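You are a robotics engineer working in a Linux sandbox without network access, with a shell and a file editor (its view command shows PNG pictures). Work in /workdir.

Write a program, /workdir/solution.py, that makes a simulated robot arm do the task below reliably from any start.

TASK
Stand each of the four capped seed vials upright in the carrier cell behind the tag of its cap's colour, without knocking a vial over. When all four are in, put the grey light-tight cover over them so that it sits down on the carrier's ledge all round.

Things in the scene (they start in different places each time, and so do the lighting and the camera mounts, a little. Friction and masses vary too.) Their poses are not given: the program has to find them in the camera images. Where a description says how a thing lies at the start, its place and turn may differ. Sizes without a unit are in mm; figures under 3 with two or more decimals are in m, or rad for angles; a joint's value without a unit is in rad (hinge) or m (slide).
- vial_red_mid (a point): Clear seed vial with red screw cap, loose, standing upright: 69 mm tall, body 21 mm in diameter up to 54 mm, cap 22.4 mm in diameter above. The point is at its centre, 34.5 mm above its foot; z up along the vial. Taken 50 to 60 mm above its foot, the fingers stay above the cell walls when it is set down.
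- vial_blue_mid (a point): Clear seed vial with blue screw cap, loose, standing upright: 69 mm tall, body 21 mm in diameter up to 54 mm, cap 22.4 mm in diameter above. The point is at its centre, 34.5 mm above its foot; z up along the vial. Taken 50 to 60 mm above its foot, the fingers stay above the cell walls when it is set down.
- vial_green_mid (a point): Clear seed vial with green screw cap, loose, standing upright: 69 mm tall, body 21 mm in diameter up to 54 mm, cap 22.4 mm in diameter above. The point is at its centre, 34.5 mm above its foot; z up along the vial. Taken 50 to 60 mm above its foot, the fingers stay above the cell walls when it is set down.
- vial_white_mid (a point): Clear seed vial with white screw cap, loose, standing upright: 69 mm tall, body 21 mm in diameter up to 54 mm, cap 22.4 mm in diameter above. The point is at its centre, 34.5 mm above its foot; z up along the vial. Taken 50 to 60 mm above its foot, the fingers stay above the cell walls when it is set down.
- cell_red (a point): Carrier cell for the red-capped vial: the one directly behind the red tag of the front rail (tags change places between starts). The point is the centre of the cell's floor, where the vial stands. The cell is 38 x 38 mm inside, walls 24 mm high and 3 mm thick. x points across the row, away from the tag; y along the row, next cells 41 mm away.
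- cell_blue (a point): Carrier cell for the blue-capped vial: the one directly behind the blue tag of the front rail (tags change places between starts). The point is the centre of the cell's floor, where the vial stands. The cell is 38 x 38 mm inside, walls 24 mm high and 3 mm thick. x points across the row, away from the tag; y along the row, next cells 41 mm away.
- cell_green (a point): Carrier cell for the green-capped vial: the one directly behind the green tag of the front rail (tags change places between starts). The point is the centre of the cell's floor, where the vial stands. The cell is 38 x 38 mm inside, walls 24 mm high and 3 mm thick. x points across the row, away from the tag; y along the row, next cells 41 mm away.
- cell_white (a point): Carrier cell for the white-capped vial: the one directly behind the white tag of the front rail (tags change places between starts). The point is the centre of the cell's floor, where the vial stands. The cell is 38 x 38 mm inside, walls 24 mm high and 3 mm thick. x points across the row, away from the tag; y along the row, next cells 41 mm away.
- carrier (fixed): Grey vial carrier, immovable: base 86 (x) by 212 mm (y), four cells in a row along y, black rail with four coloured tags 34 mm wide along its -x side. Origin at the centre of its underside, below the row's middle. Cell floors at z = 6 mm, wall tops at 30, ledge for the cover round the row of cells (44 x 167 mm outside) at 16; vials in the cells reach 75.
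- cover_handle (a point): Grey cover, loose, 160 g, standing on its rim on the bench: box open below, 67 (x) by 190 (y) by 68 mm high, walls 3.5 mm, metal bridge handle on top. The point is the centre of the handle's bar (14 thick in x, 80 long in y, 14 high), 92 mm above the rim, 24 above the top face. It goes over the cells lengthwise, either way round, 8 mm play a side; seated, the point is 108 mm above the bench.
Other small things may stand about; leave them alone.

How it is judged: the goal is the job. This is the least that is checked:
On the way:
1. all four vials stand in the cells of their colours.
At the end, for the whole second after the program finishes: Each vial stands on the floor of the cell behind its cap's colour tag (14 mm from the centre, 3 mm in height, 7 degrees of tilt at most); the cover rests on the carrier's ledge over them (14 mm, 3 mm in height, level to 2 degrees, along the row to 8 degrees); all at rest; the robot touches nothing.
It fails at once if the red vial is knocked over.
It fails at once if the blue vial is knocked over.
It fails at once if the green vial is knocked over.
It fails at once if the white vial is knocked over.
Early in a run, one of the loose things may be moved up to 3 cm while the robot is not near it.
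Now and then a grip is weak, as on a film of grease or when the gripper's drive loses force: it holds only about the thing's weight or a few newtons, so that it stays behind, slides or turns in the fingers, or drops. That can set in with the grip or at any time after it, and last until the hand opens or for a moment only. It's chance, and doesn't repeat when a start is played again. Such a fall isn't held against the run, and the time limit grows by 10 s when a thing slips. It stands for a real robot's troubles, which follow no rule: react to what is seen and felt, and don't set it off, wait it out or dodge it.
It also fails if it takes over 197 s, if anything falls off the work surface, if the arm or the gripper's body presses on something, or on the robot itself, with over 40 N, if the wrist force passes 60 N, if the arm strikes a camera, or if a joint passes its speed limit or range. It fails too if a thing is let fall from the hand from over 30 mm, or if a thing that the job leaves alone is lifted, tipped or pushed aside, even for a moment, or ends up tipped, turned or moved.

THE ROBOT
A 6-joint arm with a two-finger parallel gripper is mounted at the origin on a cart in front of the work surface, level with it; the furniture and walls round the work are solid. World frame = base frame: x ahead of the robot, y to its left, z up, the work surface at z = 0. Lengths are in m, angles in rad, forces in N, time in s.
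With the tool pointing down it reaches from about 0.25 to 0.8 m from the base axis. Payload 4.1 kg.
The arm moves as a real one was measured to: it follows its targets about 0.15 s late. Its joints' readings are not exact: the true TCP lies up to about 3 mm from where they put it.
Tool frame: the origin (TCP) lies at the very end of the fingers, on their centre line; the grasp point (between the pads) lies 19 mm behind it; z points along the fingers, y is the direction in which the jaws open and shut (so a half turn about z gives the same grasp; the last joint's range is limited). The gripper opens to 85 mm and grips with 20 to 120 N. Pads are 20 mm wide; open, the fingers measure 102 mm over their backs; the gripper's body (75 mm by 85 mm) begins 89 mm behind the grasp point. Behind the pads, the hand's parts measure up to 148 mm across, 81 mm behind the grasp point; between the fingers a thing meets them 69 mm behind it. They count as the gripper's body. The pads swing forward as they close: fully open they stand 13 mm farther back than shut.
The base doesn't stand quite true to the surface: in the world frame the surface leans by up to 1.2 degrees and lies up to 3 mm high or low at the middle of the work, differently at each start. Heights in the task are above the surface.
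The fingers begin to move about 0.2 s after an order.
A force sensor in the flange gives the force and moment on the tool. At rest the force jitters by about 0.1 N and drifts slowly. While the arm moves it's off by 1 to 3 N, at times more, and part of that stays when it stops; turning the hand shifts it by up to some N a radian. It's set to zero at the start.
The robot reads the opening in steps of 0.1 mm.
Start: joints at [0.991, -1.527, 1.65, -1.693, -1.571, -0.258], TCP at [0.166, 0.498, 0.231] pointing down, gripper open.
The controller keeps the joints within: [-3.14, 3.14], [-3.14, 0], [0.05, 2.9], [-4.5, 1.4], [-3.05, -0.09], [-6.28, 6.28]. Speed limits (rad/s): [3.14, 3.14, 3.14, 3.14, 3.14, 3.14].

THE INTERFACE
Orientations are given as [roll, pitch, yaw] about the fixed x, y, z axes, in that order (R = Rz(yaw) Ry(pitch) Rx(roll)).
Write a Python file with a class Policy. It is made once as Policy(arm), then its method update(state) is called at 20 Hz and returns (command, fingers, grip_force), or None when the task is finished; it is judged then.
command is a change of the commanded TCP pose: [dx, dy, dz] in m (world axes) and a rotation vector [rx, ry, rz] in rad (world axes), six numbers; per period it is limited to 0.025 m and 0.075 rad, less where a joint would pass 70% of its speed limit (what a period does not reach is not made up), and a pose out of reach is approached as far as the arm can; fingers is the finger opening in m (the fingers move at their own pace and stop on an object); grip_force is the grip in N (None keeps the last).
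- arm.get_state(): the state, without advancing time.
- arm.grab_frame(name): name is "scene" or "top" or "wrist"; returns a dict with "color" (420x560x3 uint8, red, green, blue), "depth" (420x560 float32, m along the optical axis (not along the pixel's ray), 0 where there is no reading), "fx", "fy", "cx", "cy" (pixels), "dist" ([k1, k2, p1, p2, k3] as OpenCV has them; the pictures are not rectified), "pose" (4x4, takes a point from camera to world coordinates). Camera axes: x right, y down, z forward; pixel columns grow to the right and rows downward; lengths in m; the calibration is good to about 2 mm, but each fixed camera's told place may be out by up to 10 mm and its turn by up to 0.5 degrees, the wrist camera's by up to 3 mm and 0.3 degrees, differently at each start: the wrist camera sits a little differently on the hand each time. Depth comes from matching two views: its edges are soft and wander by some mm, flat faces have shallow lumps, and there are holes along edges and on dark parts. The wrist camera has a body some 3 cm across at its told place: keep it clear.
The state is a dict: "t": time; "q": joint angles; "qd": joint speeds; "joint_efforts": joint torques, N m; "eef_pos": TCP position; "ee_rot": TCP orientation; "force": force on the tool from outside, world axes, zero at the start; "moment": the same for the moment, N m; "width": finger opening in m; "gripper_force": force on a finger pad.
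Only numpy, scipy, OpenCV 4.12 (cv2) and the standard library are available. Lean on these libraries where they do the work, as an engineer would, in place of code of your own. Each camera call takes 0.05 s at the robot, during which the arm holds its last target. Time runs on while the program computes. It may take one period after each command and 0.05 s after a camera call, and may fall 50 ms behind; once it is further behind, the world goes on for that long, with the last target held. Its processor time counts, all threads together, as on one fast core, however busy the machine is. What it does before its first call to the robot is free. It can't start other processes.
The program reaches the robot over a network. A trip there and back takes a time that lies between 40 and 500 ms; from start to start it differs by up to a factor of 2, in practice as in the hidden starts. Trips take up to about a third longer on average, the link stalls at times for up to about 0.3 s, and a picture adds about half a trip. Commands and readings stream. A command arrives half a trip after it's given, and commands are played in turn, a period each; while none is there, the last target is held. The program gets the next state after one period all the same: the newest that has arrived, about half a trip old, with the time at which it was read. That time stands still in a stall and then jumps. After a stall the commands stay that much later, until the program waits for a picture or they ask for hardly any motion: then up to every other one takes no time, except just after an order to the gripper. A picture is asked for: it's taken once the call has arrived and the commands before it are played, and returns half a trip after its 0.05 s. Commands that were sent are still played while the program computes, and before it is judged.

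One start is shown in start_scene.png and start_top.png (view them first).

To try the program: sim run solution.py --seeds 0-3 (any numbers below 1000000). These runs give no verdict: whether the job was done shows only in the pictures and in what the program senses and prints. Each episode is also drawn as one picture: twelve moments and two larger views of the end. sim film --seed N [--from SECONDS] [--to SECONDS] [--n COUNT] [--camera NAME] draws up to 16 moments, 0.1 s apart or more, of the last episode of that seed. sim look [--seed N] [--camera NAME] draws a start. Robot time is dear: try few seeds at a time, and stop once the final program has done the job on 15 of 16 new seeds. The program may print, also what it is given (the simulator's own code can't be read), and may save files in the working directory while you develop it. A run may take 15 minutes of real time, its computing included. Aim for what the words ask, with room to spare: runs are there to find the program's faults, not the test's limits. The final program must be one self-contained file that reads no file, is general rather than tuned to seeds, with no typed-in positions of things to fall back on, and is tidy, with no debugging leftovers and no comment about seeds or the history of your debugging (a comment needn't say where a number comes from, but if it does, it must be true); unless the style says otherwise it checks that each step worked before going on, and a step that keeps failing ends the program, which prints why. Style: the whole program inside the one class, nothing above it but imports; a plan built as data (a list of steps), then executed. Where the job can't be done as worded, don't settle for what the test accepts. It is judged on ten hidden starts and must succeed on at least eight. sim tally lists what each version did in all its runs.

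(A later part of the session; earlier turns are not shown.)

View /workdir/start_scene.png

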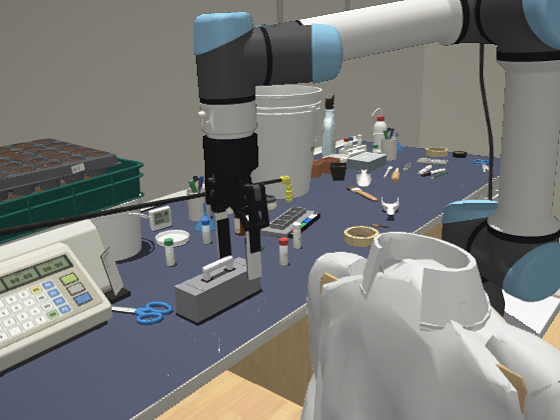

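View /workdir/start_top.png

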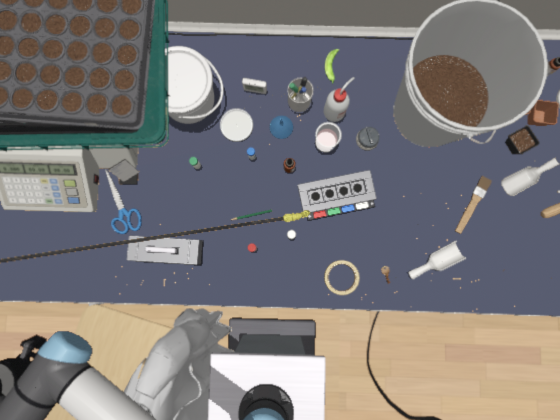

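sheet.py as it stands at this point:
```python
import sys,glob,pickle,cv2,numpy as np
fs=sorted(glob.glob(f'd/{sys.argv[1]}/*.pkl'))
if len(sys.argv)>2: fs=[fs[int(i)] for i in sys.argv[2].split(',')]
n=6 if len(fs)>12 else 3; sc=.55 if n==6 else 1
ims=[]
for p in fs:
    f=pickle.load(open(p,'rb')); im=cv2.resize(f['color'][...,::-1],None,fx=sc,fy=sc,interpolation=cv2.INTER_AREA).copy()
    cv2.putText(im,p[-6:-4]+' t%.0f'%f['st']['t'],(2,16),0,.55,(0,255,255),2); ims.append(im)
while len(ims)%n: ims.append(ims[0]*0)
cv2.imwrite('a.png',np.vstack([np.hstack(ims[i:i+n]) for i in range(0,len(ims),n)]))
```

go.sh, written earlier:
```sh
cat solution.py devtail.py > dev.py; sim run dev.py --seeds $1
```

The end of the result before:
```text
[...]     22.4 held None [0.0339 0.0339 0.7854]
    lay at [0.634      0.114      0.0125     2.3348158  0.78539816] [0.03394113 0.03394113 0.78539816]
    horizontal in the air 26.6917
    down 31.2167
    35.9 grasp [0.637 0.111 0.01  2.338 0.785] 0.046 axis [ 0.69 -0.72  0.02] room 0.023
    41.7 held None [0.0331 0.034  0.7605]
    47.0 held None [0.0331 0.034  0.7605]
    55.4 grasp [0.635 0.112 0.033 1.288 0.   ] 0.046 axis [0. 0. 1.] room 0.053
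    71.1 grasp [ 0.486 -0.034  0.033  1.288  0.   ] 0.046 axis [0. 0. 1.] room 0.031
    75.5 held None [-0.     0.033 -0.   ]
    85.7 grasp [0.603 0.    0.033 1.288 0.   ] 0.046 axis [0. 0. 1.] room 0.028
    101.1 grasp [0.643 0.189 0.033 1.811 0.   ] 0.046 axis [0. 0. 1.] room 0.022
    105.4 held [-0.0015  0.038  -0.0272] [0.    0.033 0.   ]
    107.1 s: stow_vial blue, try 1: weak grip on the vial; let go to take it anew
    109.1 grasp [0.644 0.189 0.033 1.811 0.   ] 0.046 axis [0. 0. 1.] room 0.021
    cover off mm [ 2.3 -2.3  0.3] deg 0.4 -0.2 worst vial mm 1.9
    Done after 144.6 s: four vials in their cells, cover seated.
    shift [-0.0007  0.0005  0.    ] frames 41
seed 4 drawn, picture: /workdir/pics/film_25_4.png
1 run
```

```bash
cd /workdir; awk 'length>120{print FILENAME": "FNR" "length}' solution.py; grep -n "count\b\|clear\"" solution.py | head; sed -n 1,100p solution.py; python3 sheet.py c4229 12,13,14,15,16,17,18,19,39; time sim run solution.py --seeds 100-107
```

View /workdir/a.png

```text
638:        count, labels, stats, _ = cv2.connectedComponentsWithStats(mask.astype(np.uint8))
639:        for label in range(1, count):
786:            count, top = densest(down)
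787:            if count < thing["least"]:
import itertools

import cv2
import numpy as np
from scipy.optimize import least_squares
from scipy.spatial.transform import Rotation


class Policy:
    """Stands four vials in the cells of their colours and puts the cover over them.

    Places are in the bench frame, whose z = 0 is the measured work surface. A hand pose is
    [x, y, z, yaw, lean]; lean turns the downward-pointing hand about the axis of its jaws.
    A held thing is [x, z, turn]: its foot in the tool frame and its turn between the pads.
    Steps are generators that yield one command per period and raise Failed if a check fails.
    """

    class Failed(Exception):
        """A check did not pass; the message says why."""

    class Blocked(Failed):
        """Something is in the way that a later step may take away."""

    PERIOD, TRIES = 0.05, 5
    COLOURS = ("red", "green", "blue", "white")
    TINTS = {"red": (0, 11, 75), "green": (70, 16, 35), "blue": (103, 15, 75)}  # hue, spread, saturation
    UP = np.array([0.0, 0.0, 1.0])

    CELL_PITCH, CELL_FLOOR, WALL_TOP, LEDGE = 0.041, 0.006, 0.030, 0.016
    TAG_HEIGHT, TAG_OFFSET, BAR_TOP = 0.015, 0.051, 0.099

    # hold: TCP above the foot; closed: opening when gripped; strip, ahead: the |y| and x of the tool
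    # frame where the wrist camera sees the held thing's top; least: pixels needed to trust that;
    # stops: heights over its place at which it is checked in the hand; creep: where feeling down begins.
    VIAL = {"name": "vial", "top": 0.069, "half_length": 0.011, "half_width": 0.011, "hold": 0.033,
            "closed": 0.021, "grip": 25.0, "strip": (0.0, 0.004), "ahead": -0.06, "least": 200,
            "stops": (0.030,), "creep": 0.003}
    COVER = {"name": "cover", "top": 0.068, "half_length": 0.095, "half_width": 0.034, "hold": 0.076,
             "closed": 0.012, "grip": 40.0, "strip": (0.012, 0.028), "ahead": 0.025, "least": 1000,
             "stops": (0.100, 0.026), "creep": 0.016}

    OPEN, NARROW = 0.046, 0.034     # finger openings
    CAP_GRIPPED = 0.0199            # the fingers read more than this on a cap and less on a vial's body
    LOW = 0.115                     # small things stay below this height
    HOVER, HIGH = 0.135, 0.36       # least travel height and survey height of the TCP
    TEST_LIFT, ROOM, REACH = 0.012, 0.018, 0.80

    SURVEY = np.array([(0.42, 0.26), (0.60, 0.16), (0.44, 0.02), (0.58, -0.17)])  # camera stations
    SIDE_STEPS = np.array([(0, 0), (-0.035, 0), (0.035, 0), (-0.06, 0.03), (0.05, -0.03)])
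    MAP_ORIGIN, MAP_CELL, MAP_SHAPE = np.array([0.30, -0.60]), 0.004, (160, 310)

    def __init__(self, arm):
        self.arm = arm
        self.state = arm.get_state()
        self.bench = np.eye(4)
        self.sent = self.reported()
        self.pose = np.r_[self.state["eef_pos"], self.state["ee_rot"][2], 0.0]
        self.opening, self.grip = self.state["width"], self.VIAL["grip"]
        self.held = self.last_gripped = None

        self.rays, self.overhead = {}, None
        self.mount, self.mount_shift = None, np.zeros(3)
        self.map_xy = (np.indices(self.MAP_SHAPE).transpose(1, 2, 0) + 0.5) * self.MAP_CELL + self.MAP_ORIGIN
        self.heights = np.full(self.MAP_SHAPE, -1.0)
        self.tall = np.zeros(self.MAP_SHAPE)
        self.vials, self.cells = {}, {}
        self.carrier = self.cover = None

        plan = [("map_surroundings",), ("survey",), ("measure_carrier",),
                *[("stow_vial", colour) for colour in self.COLOURS],
                ("check_vials",), ("put_cover_on",)]
        self.attempt = 0
        self.program = self.execute(plan)

    def update(self, state):
        self.state = state
        if self.opening == 0 and state["width"] > 0.008:
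            self.last_gripped = self.measured()[:2, 3]
        command = next(self.program, None)
        return None if command is None else (command, self.opening, self.grip)

    def execute(self, plan):
        """Run the steps in turn, repeating one that fails; a blocked one goes last among its kind."""
        failures = dict.fromkeys(plan, 0)
        while plan:
            step = plan[0]
            self.attempt = failures[step]
            try:
                yield from getattr(self, step[0])(*step[1:])
                plan.pop(0)
            except self.Failed as why:
                failures[step] += 1
                print(f"{self.state['t']:.1f} s: {' '.join(step)}, try {failures[step]}: {why}")
                if self.held is not None:
                    print(f"Stopped with a thing still in the hand: {why}.")
                    return
                if failures[step] == self.TRIES:
                    print(f"Stopped: {' '.join(step)} keeps failing: {why}.")
                    return
                if isinstance(why, self.Blocked):
seed 100: ran (128.35 s, 0.29 s of it while the program computed)
  peaks (forces smoothed over 0.04 s; joint_speed as a share of its limit): {'wrist_N': 21.54, 'joint_speed': 0.41}
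  printed:
    77.7 s: the vial has shifted in the fingers; allowing for it
    Done after 126.9 s: four vials in their cells, cover seated.
seed 101: ran (110.7 s, 0.25 s of it while the program computed)
  peaks (forces smoothed over 0.04 s; joint_speed as a share of its limit): {'wrist_N': 20.03, 'joint_speed': 0.39}
  printed:
    Done after 109.2 s: four vials in their cells, cover seated.
seed 102: ran (119.15 s, 0.29 s of it while the program computed)
  peaks (forces smoothed over 0.04 s; joint_speed as a share of its limit): {'wrist_N': 17.24, 'joint_speed': 0.45}
  printed:
    70.6 s: stow_vial white, try 1: weak grip on the vial; let go to take it anew
    95.9 s: put_cover_on, try 1: weak grip on the cover; let go to take it anew
    Done after 117.7 s: four vials in their cells, cover seated.
seed 103: ran (98.92 s, 0.23 s of it while the program computed)
  peaks (forces smoothed over 0.04 s; joint_speed as a share of its limit): {'wrist_N': 12.08, 'joint_speed': 0.38}
  printed:
    Done after 97.5 s: four vials in their cells, cover seated.
seed 104: ran (122.79 s, 0.28 s of it while the program computed)
  peaks (forces smoothed over 0.04 s; joint_speed as a share of its limit): {'wrist_N': 23.13, 'joint_speed': 0.4}
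  printed:
    81.0 s: stow_vial white, try 1: weak grip on the vial; let go to take it anew
    Done after 121.4 s: four vials in their cells, cover seated.
seed 105: ran (107.4 s, 0.23 s of it while the program computed)
  peaks (forces smoothed over 0.04 s; joint_speed as a share of its limit): {'wrist_N': 20.56, 'joint_speed': 0.4}
  printed:
    Done after 106.0 s: four vials in their cells, cover seated.
seed 106: ran (105.77 s, 0.23 s of it while the program computed)
  peaks (forces smoothed over 0.04 s; joint_speed as a share of its limit): {'wrist_N': 21.81, 'joint_speed': 0.4}
  printed:
    Done after 104.3 s: four vials in their cells, cover seated.
seed 107: ran (101.6 s, 0.22 s of it while the program computed)
  peaks (forces smoothed over 0.04 s; joint_speed as a share of its limit): {'wrist_N': 21.44, 'joint_speed': 0.39}
  printed:
    Done after 100.2 s: four vials in their cells, cover seated.
seed 100 drawn, picture: /workdir/pics/film_33_100.png
seed 101 drawn, picture: /workdir/pics/film_33_101.png
seed 102 drawn, picture: /workdir/pics/film_33_102.png
seed 103 drawn, picture: /workdir/pics/film_33_103.png
seed 104 drawn, picture: /workdir/pics/film_33_104.png
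seed 105 drawn, picture: /workdir/pics/film_33_105.png
seed 106 drawn, picture: /workdir/pics/film_33_106.png
seed 107 drawn, picture: /workdir/pics/film_33_107.png
8 run

real	4m29.248s
user	0m0.028s
sys	0m0.004s
```

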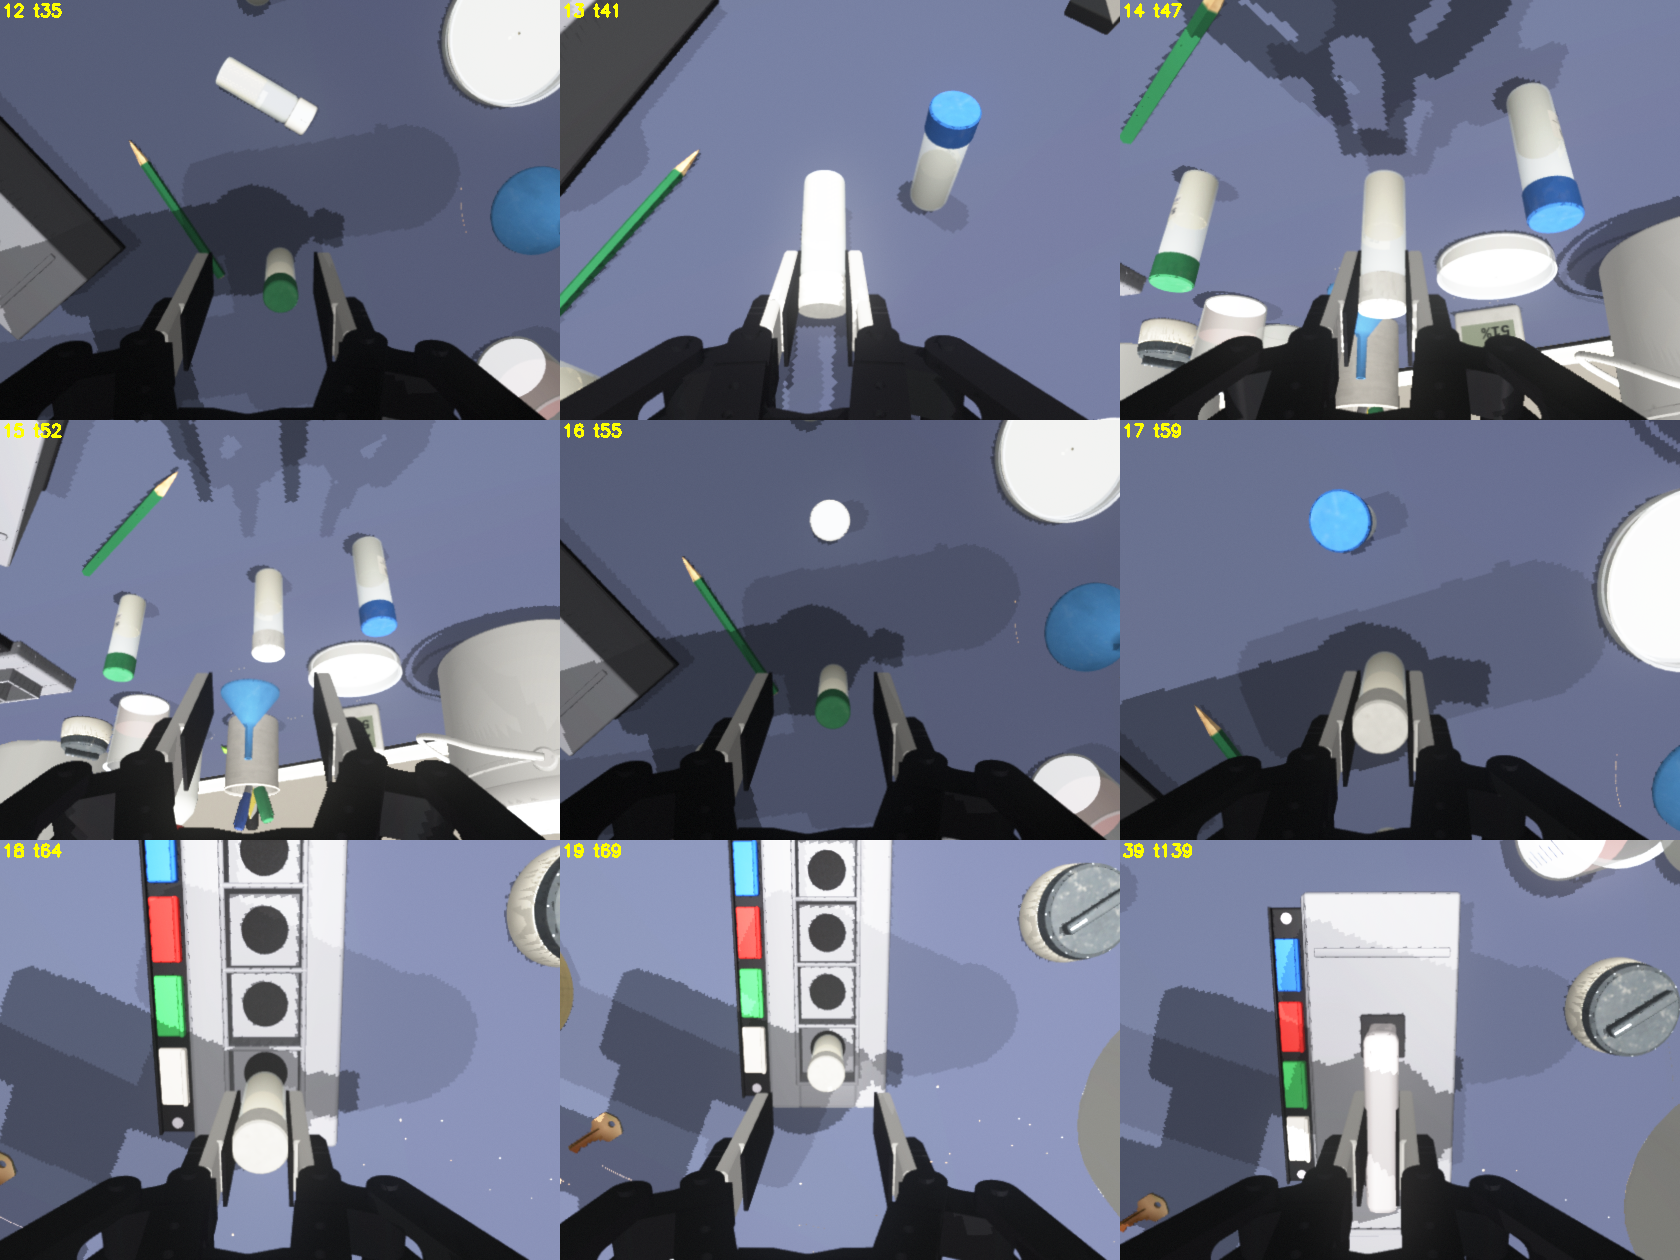

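```bash
cd /workdir; sim run solution.py --seeds 108-115; sim tally; sim film --seed 100 --from 62 --to 92 --n 16 --camera wrist
```

```text
seed 108: ran (115.42 s, 0.24 s of it while the program computed)
  peaks (forces smoothed over 0.04 s; joint_speed as a share of its limit): {'wrist_N': 17.97, 'joint_speed': 0.4}
  printed:
    39.7 s: stow_vial green, try 1: weak grip on the vial; let go to take it anew
    Done after 114.0 s: four vials in their cells, cover seated.
seed 109: ran (109.03 s, 0.23 s of it while the program computed)
  peaks (forces smoothed over 0.04 s; joint_speed as a share of its limit): {'wrist_N': 17.96, 'joint_speed': 0.4}
  printed:
    Done after 107.6 s: four vials in their cells, cover seated.
seed 110: ran (100.07 s, 0.23 s of it while the program computed)
  peaks (forces smoothed over 0.04 s; joint_speed as a share of its limit): {'wrist_N': 22.82, 'joint_speed': 0.39}
  printed:
    Done after 98.7 s: four vials in their cells, cover seated.
seed 111: ran (123.37 s, 0.23 s of it while the program computed)
  peaks (forces smoothed over 0.04 s; joint_speed as a share of its limit): {'wrist_N': 22.68, 'joint_speed': 0.39}
  printed:
    40.5 s: stow_vial green, try 1: weak grip on the vial; let go to take it anew
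    80.3 s: stow_vial white, try 1: weak grip on the vial; let go to take it anew
    Done after 121.9 s: four vials in their cells, cover seated.
seed 112: ran (123.35 s, 0.28 s of it while the program computed)
  peaks (forces smoothed over 0.04 s; joint_speed as a share of its limit): {'wrist_N': 27.5, 'joint_speed': 0.42}
  printed:
    61.2 s: the vial has shifted in the fingers; allowing for it
    Done after 121.9 s: four vials in their cells, cover seated.
seed 113: ran (109.99 s, 0.28 s of it while the program computed)
  peaks (forces smoothed over 0.04 s; joint_speed as a share of its limit): {'wrist_N': 14.2, 'joint_speed': 0.39}
  printed:
    Done after 108.6 s: four vials in their cells, cover seated.
seed 114: ran (113.52 s, 0.23 s of it while the program computed)
  peaks (forces smoothed over 0.04 s; joint_speed as a share of its limit): {'wrist_N': 20.23, 'joint_speed': 0.4}
  printed:
    Done after 112.0 s: four vials in their cells, cover seated.
seed 115: ran (112.84 s, 0.23 s of it while the program computed)
  peaks (forces smoothed over 0.04 s; joint_speed as a share of its limit): {'wrist_N': 19.22, 'joint_speed': 0.39}
  printed:
    Done after 111.4 s: four vials in their cells, cover seated.
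seed 108 drawn, picture: /workdir/pics/film_41_108.png
seed 109 drawn, picture: /workdir/pics/film_41_109.png
seed 110 drawn, picture: /workdir/pics/film_41_110.png
seed 111 drawn, picture: /workdir/pics/film_41_111.png
seed 112 drawn, picture: /workdir/pics/film_41_112.png
seed 113 drawn, picture: /workdir/pics/film_41_113.png
seed 114 drawn, picture: /workdir/pics/film_41_114.png
seed 115 drawn, picture: /workdir/pics/film_41_115.png
8 run
version 1, dump.py: 6 runs, on seeds 0-5; peak wrist force 0 N, highest fall 0 mm, largest shift of a thing to be left alone 0 mm
version 2, probe.py: 1 runs, on seeds 0; peak wrist force 1 N, highest fall 0 mm, largest shift of a thing to be left alone 0 mm
version 3, dev.py: 2 runs, on seeds 0-1; peak wrist force 18 N, highest fall 0 mm, largest shift of a thing to be left alone 0 mm
version 4, dev.py: 8 runs, on seeds 2-9; peak wrist force 43 N, highest fall 0 mm, largest shift of a thing to be left alone 0 mm
version 5, dev.py: 4 runs, on seeds 8-11; peak wrist force 19 N, highest fall 0 mm, largest shift of a thing to be left alone 0 mm
version 6, dev1.py: 1 runs, on seeds 10; peak wrist force 22 N, highest fall 0 mm, largest shift of a thing to be left alone 0 mm
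version 7, dev2.py: 1 runs, on seeds 10; peak wrist force 16 N, highest fall 0 mm, largest shift of a thing to be left alone 0 mm
version 8, dev1.py: 1 runs, on seeds 4; peak wrist force 15 N, highest fall 50 mm, largest shift of a thing to be left alone 0 mm
version 9, dev1.py: 1 runs, on seeds 4; peak wrist force 20 N, highest fall 3 mm, largest shift of a thing to be left alone 0 mm
version 10, solution.py as it stands: 16 runs, on seeds 100-115; peak wrist force 28 N, highest fall 0 mm, largest shift of a thing to be left alone 0 mm
picture: /workdir/pics/part_2_100.png
```

```bash
cd /workdir; sim film --seed 112 --from 48 --to 78 --n 16 --camera wrist; python3 -c "
import cv2,glob,numpy as np
fs=sorted(glob.glob('pics/film_33_*.png')+glob.glob('pics/film_41_*.png'))
ims=[cv2.resize(cv2.imread(f)[675:,:600],(400,300),interpolation=cv2.INTER_AREA) for f in fs]
cv2.imwrite('b.png',np.vstack([np.hstack(ims[i:i+4]) for i in range(0,16,4)]))"
```

View /workdir/b.png

View /workdir/pics/part_2_100.png

```text
picture: /workdir/pics/part_3_112.png
```

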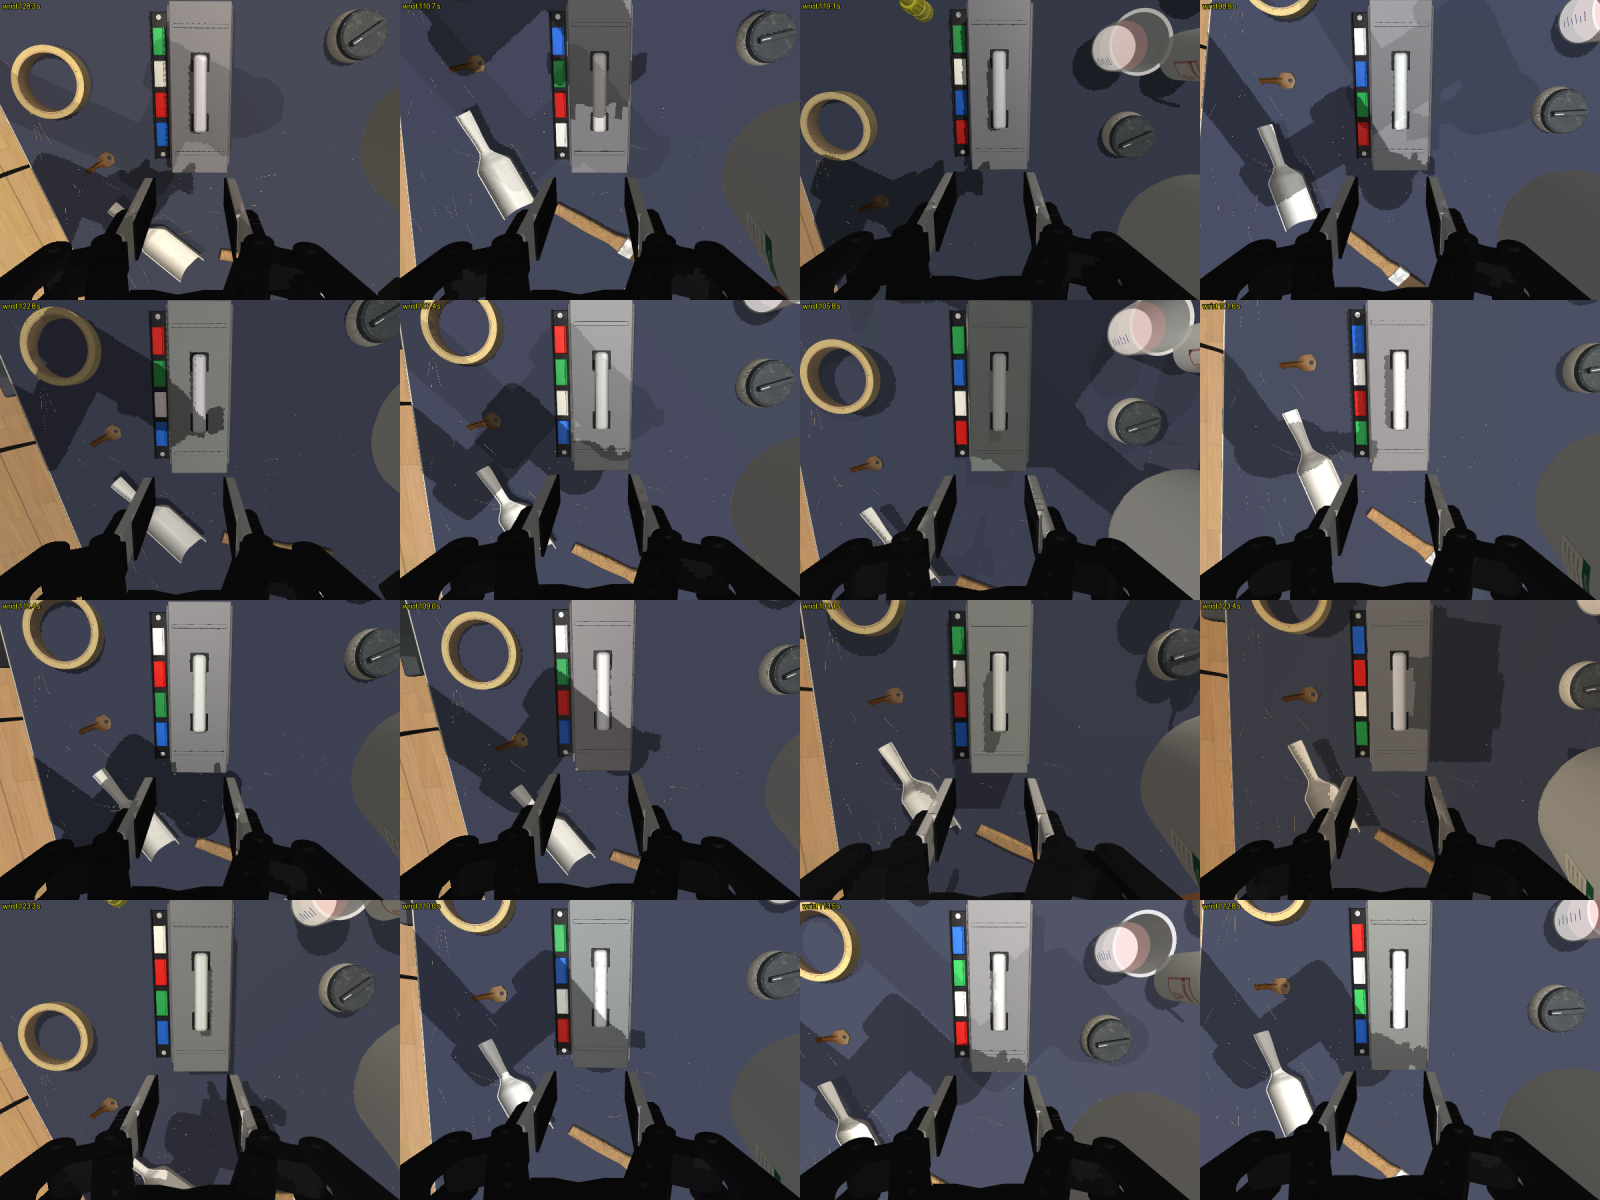

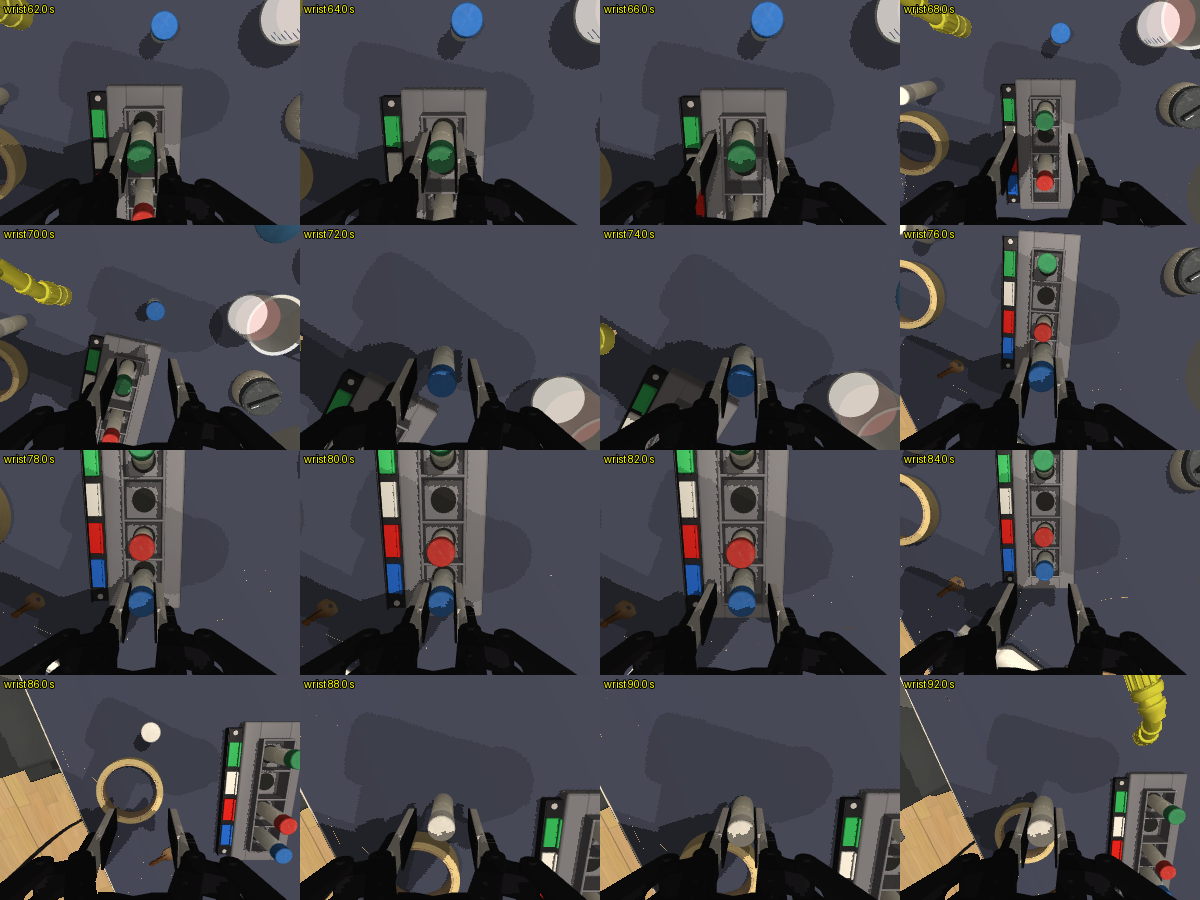

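```bash
cd /workdir; rm -f list; for p in 100:126.9 101:109.2 102:117.7 103:97.5 104:121.4 105:106 106:104.3 107:100.2 108:114 109:107.6 110:98.7 111:121.9 112:121.9 113:108.6 114:112 115:111.4; do s=${p%:*}; t=$(python3 -c "print(round(${p#*:}-18,1))"); sim film --seed $s --from $t --to $t --n 1 --camera top | sed 's/picture: //' >> list; done; python3 -c "
import cv2,numpy as np
ims=[]
for f in open('list').read().split():
    a=cv2.imread(f); h,w=a.shape[:2]; 
    if not ims: print(a.shape)
    ims.append(a)
h,w=ims[0].shape[:2]
ims=[cv2.resize(a[int(.33*h):int(.63*h),int(.5*w):int(.8*w)],(440,330),interpolation=cv2.INTER_CUBIC) for a in ims]
cv2.imwrite('b.png',np.vstack([np.hstack(ims[i:i+4]) for i in range(0,16,4)]))"
```

View /workdir/b.png

```text
(450, 1200, 3)
```

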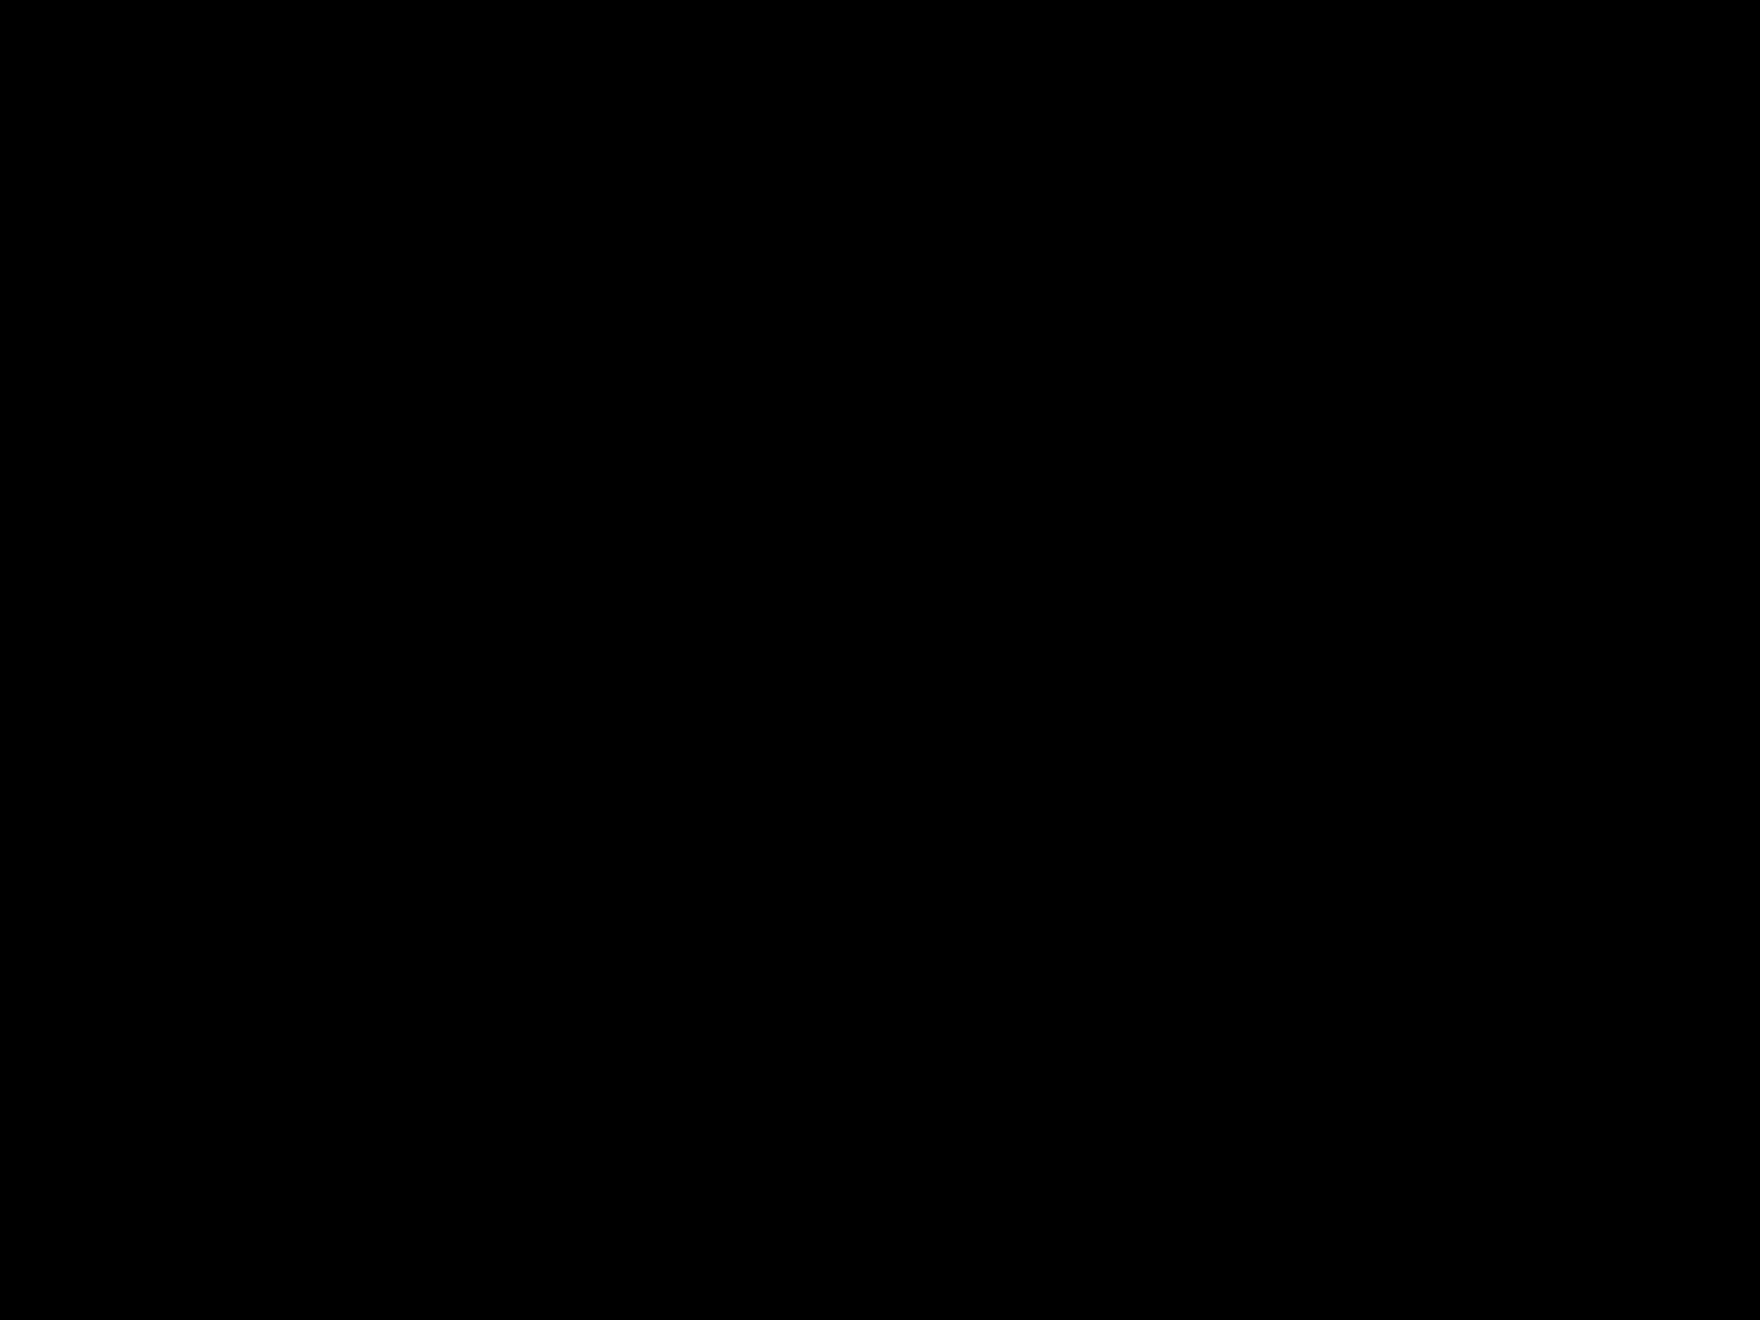

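```bash
cd /workdir; python3 -c "
import cv2,numpy as np
ims=[cv2.resize(cv2.imread(f)[150:285,290:470],(460,345),interpolation=cv2.INTER_CUBIC) for f in open('list').read().split()]
cv2.imwrite('b.png',np.vstack([np.hstack(ims[i:i+4]) for i in range(0,16,4)]))"
```

View /workdir/b.png

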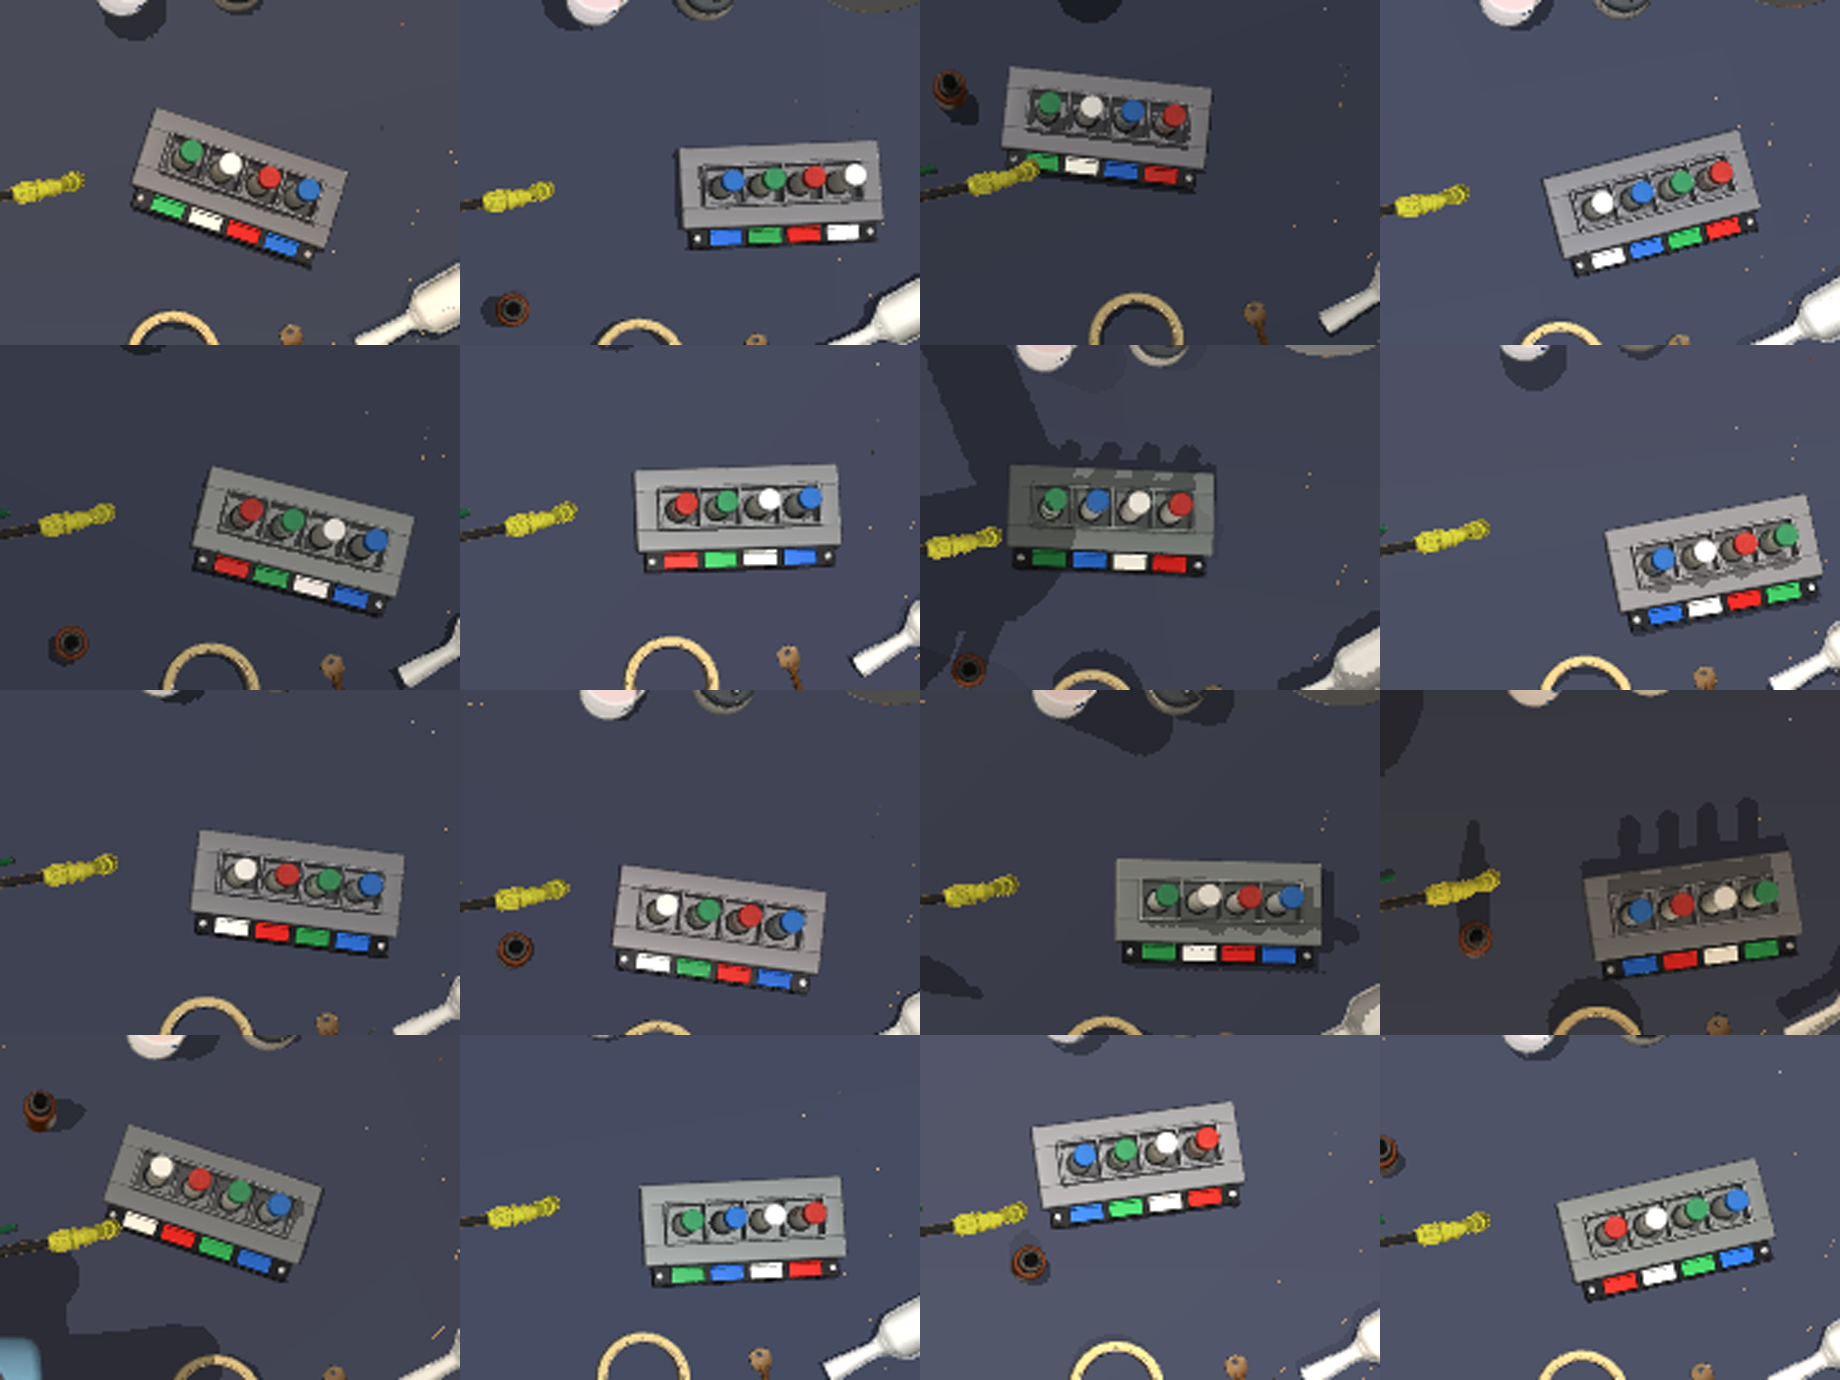

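```bash
cd /workdir; rm -rf d __pycache__ a.png b.png c.png list dev*.py e[1-5].py ed.py inj*.py t[12].py u.py off.py sheet.py weak.py v1.py dump.py probe.py go.sh; ls; sim tally | tail -1
```

```text
pics
solution.py
start_scene.png
start_top.png
version 10, solution.py as it stands: 16 runs, on seeds 100-115; peak wrist force 28 N, highest fall 0 mm, largest shift of a thing to be left alone 0 mm
```

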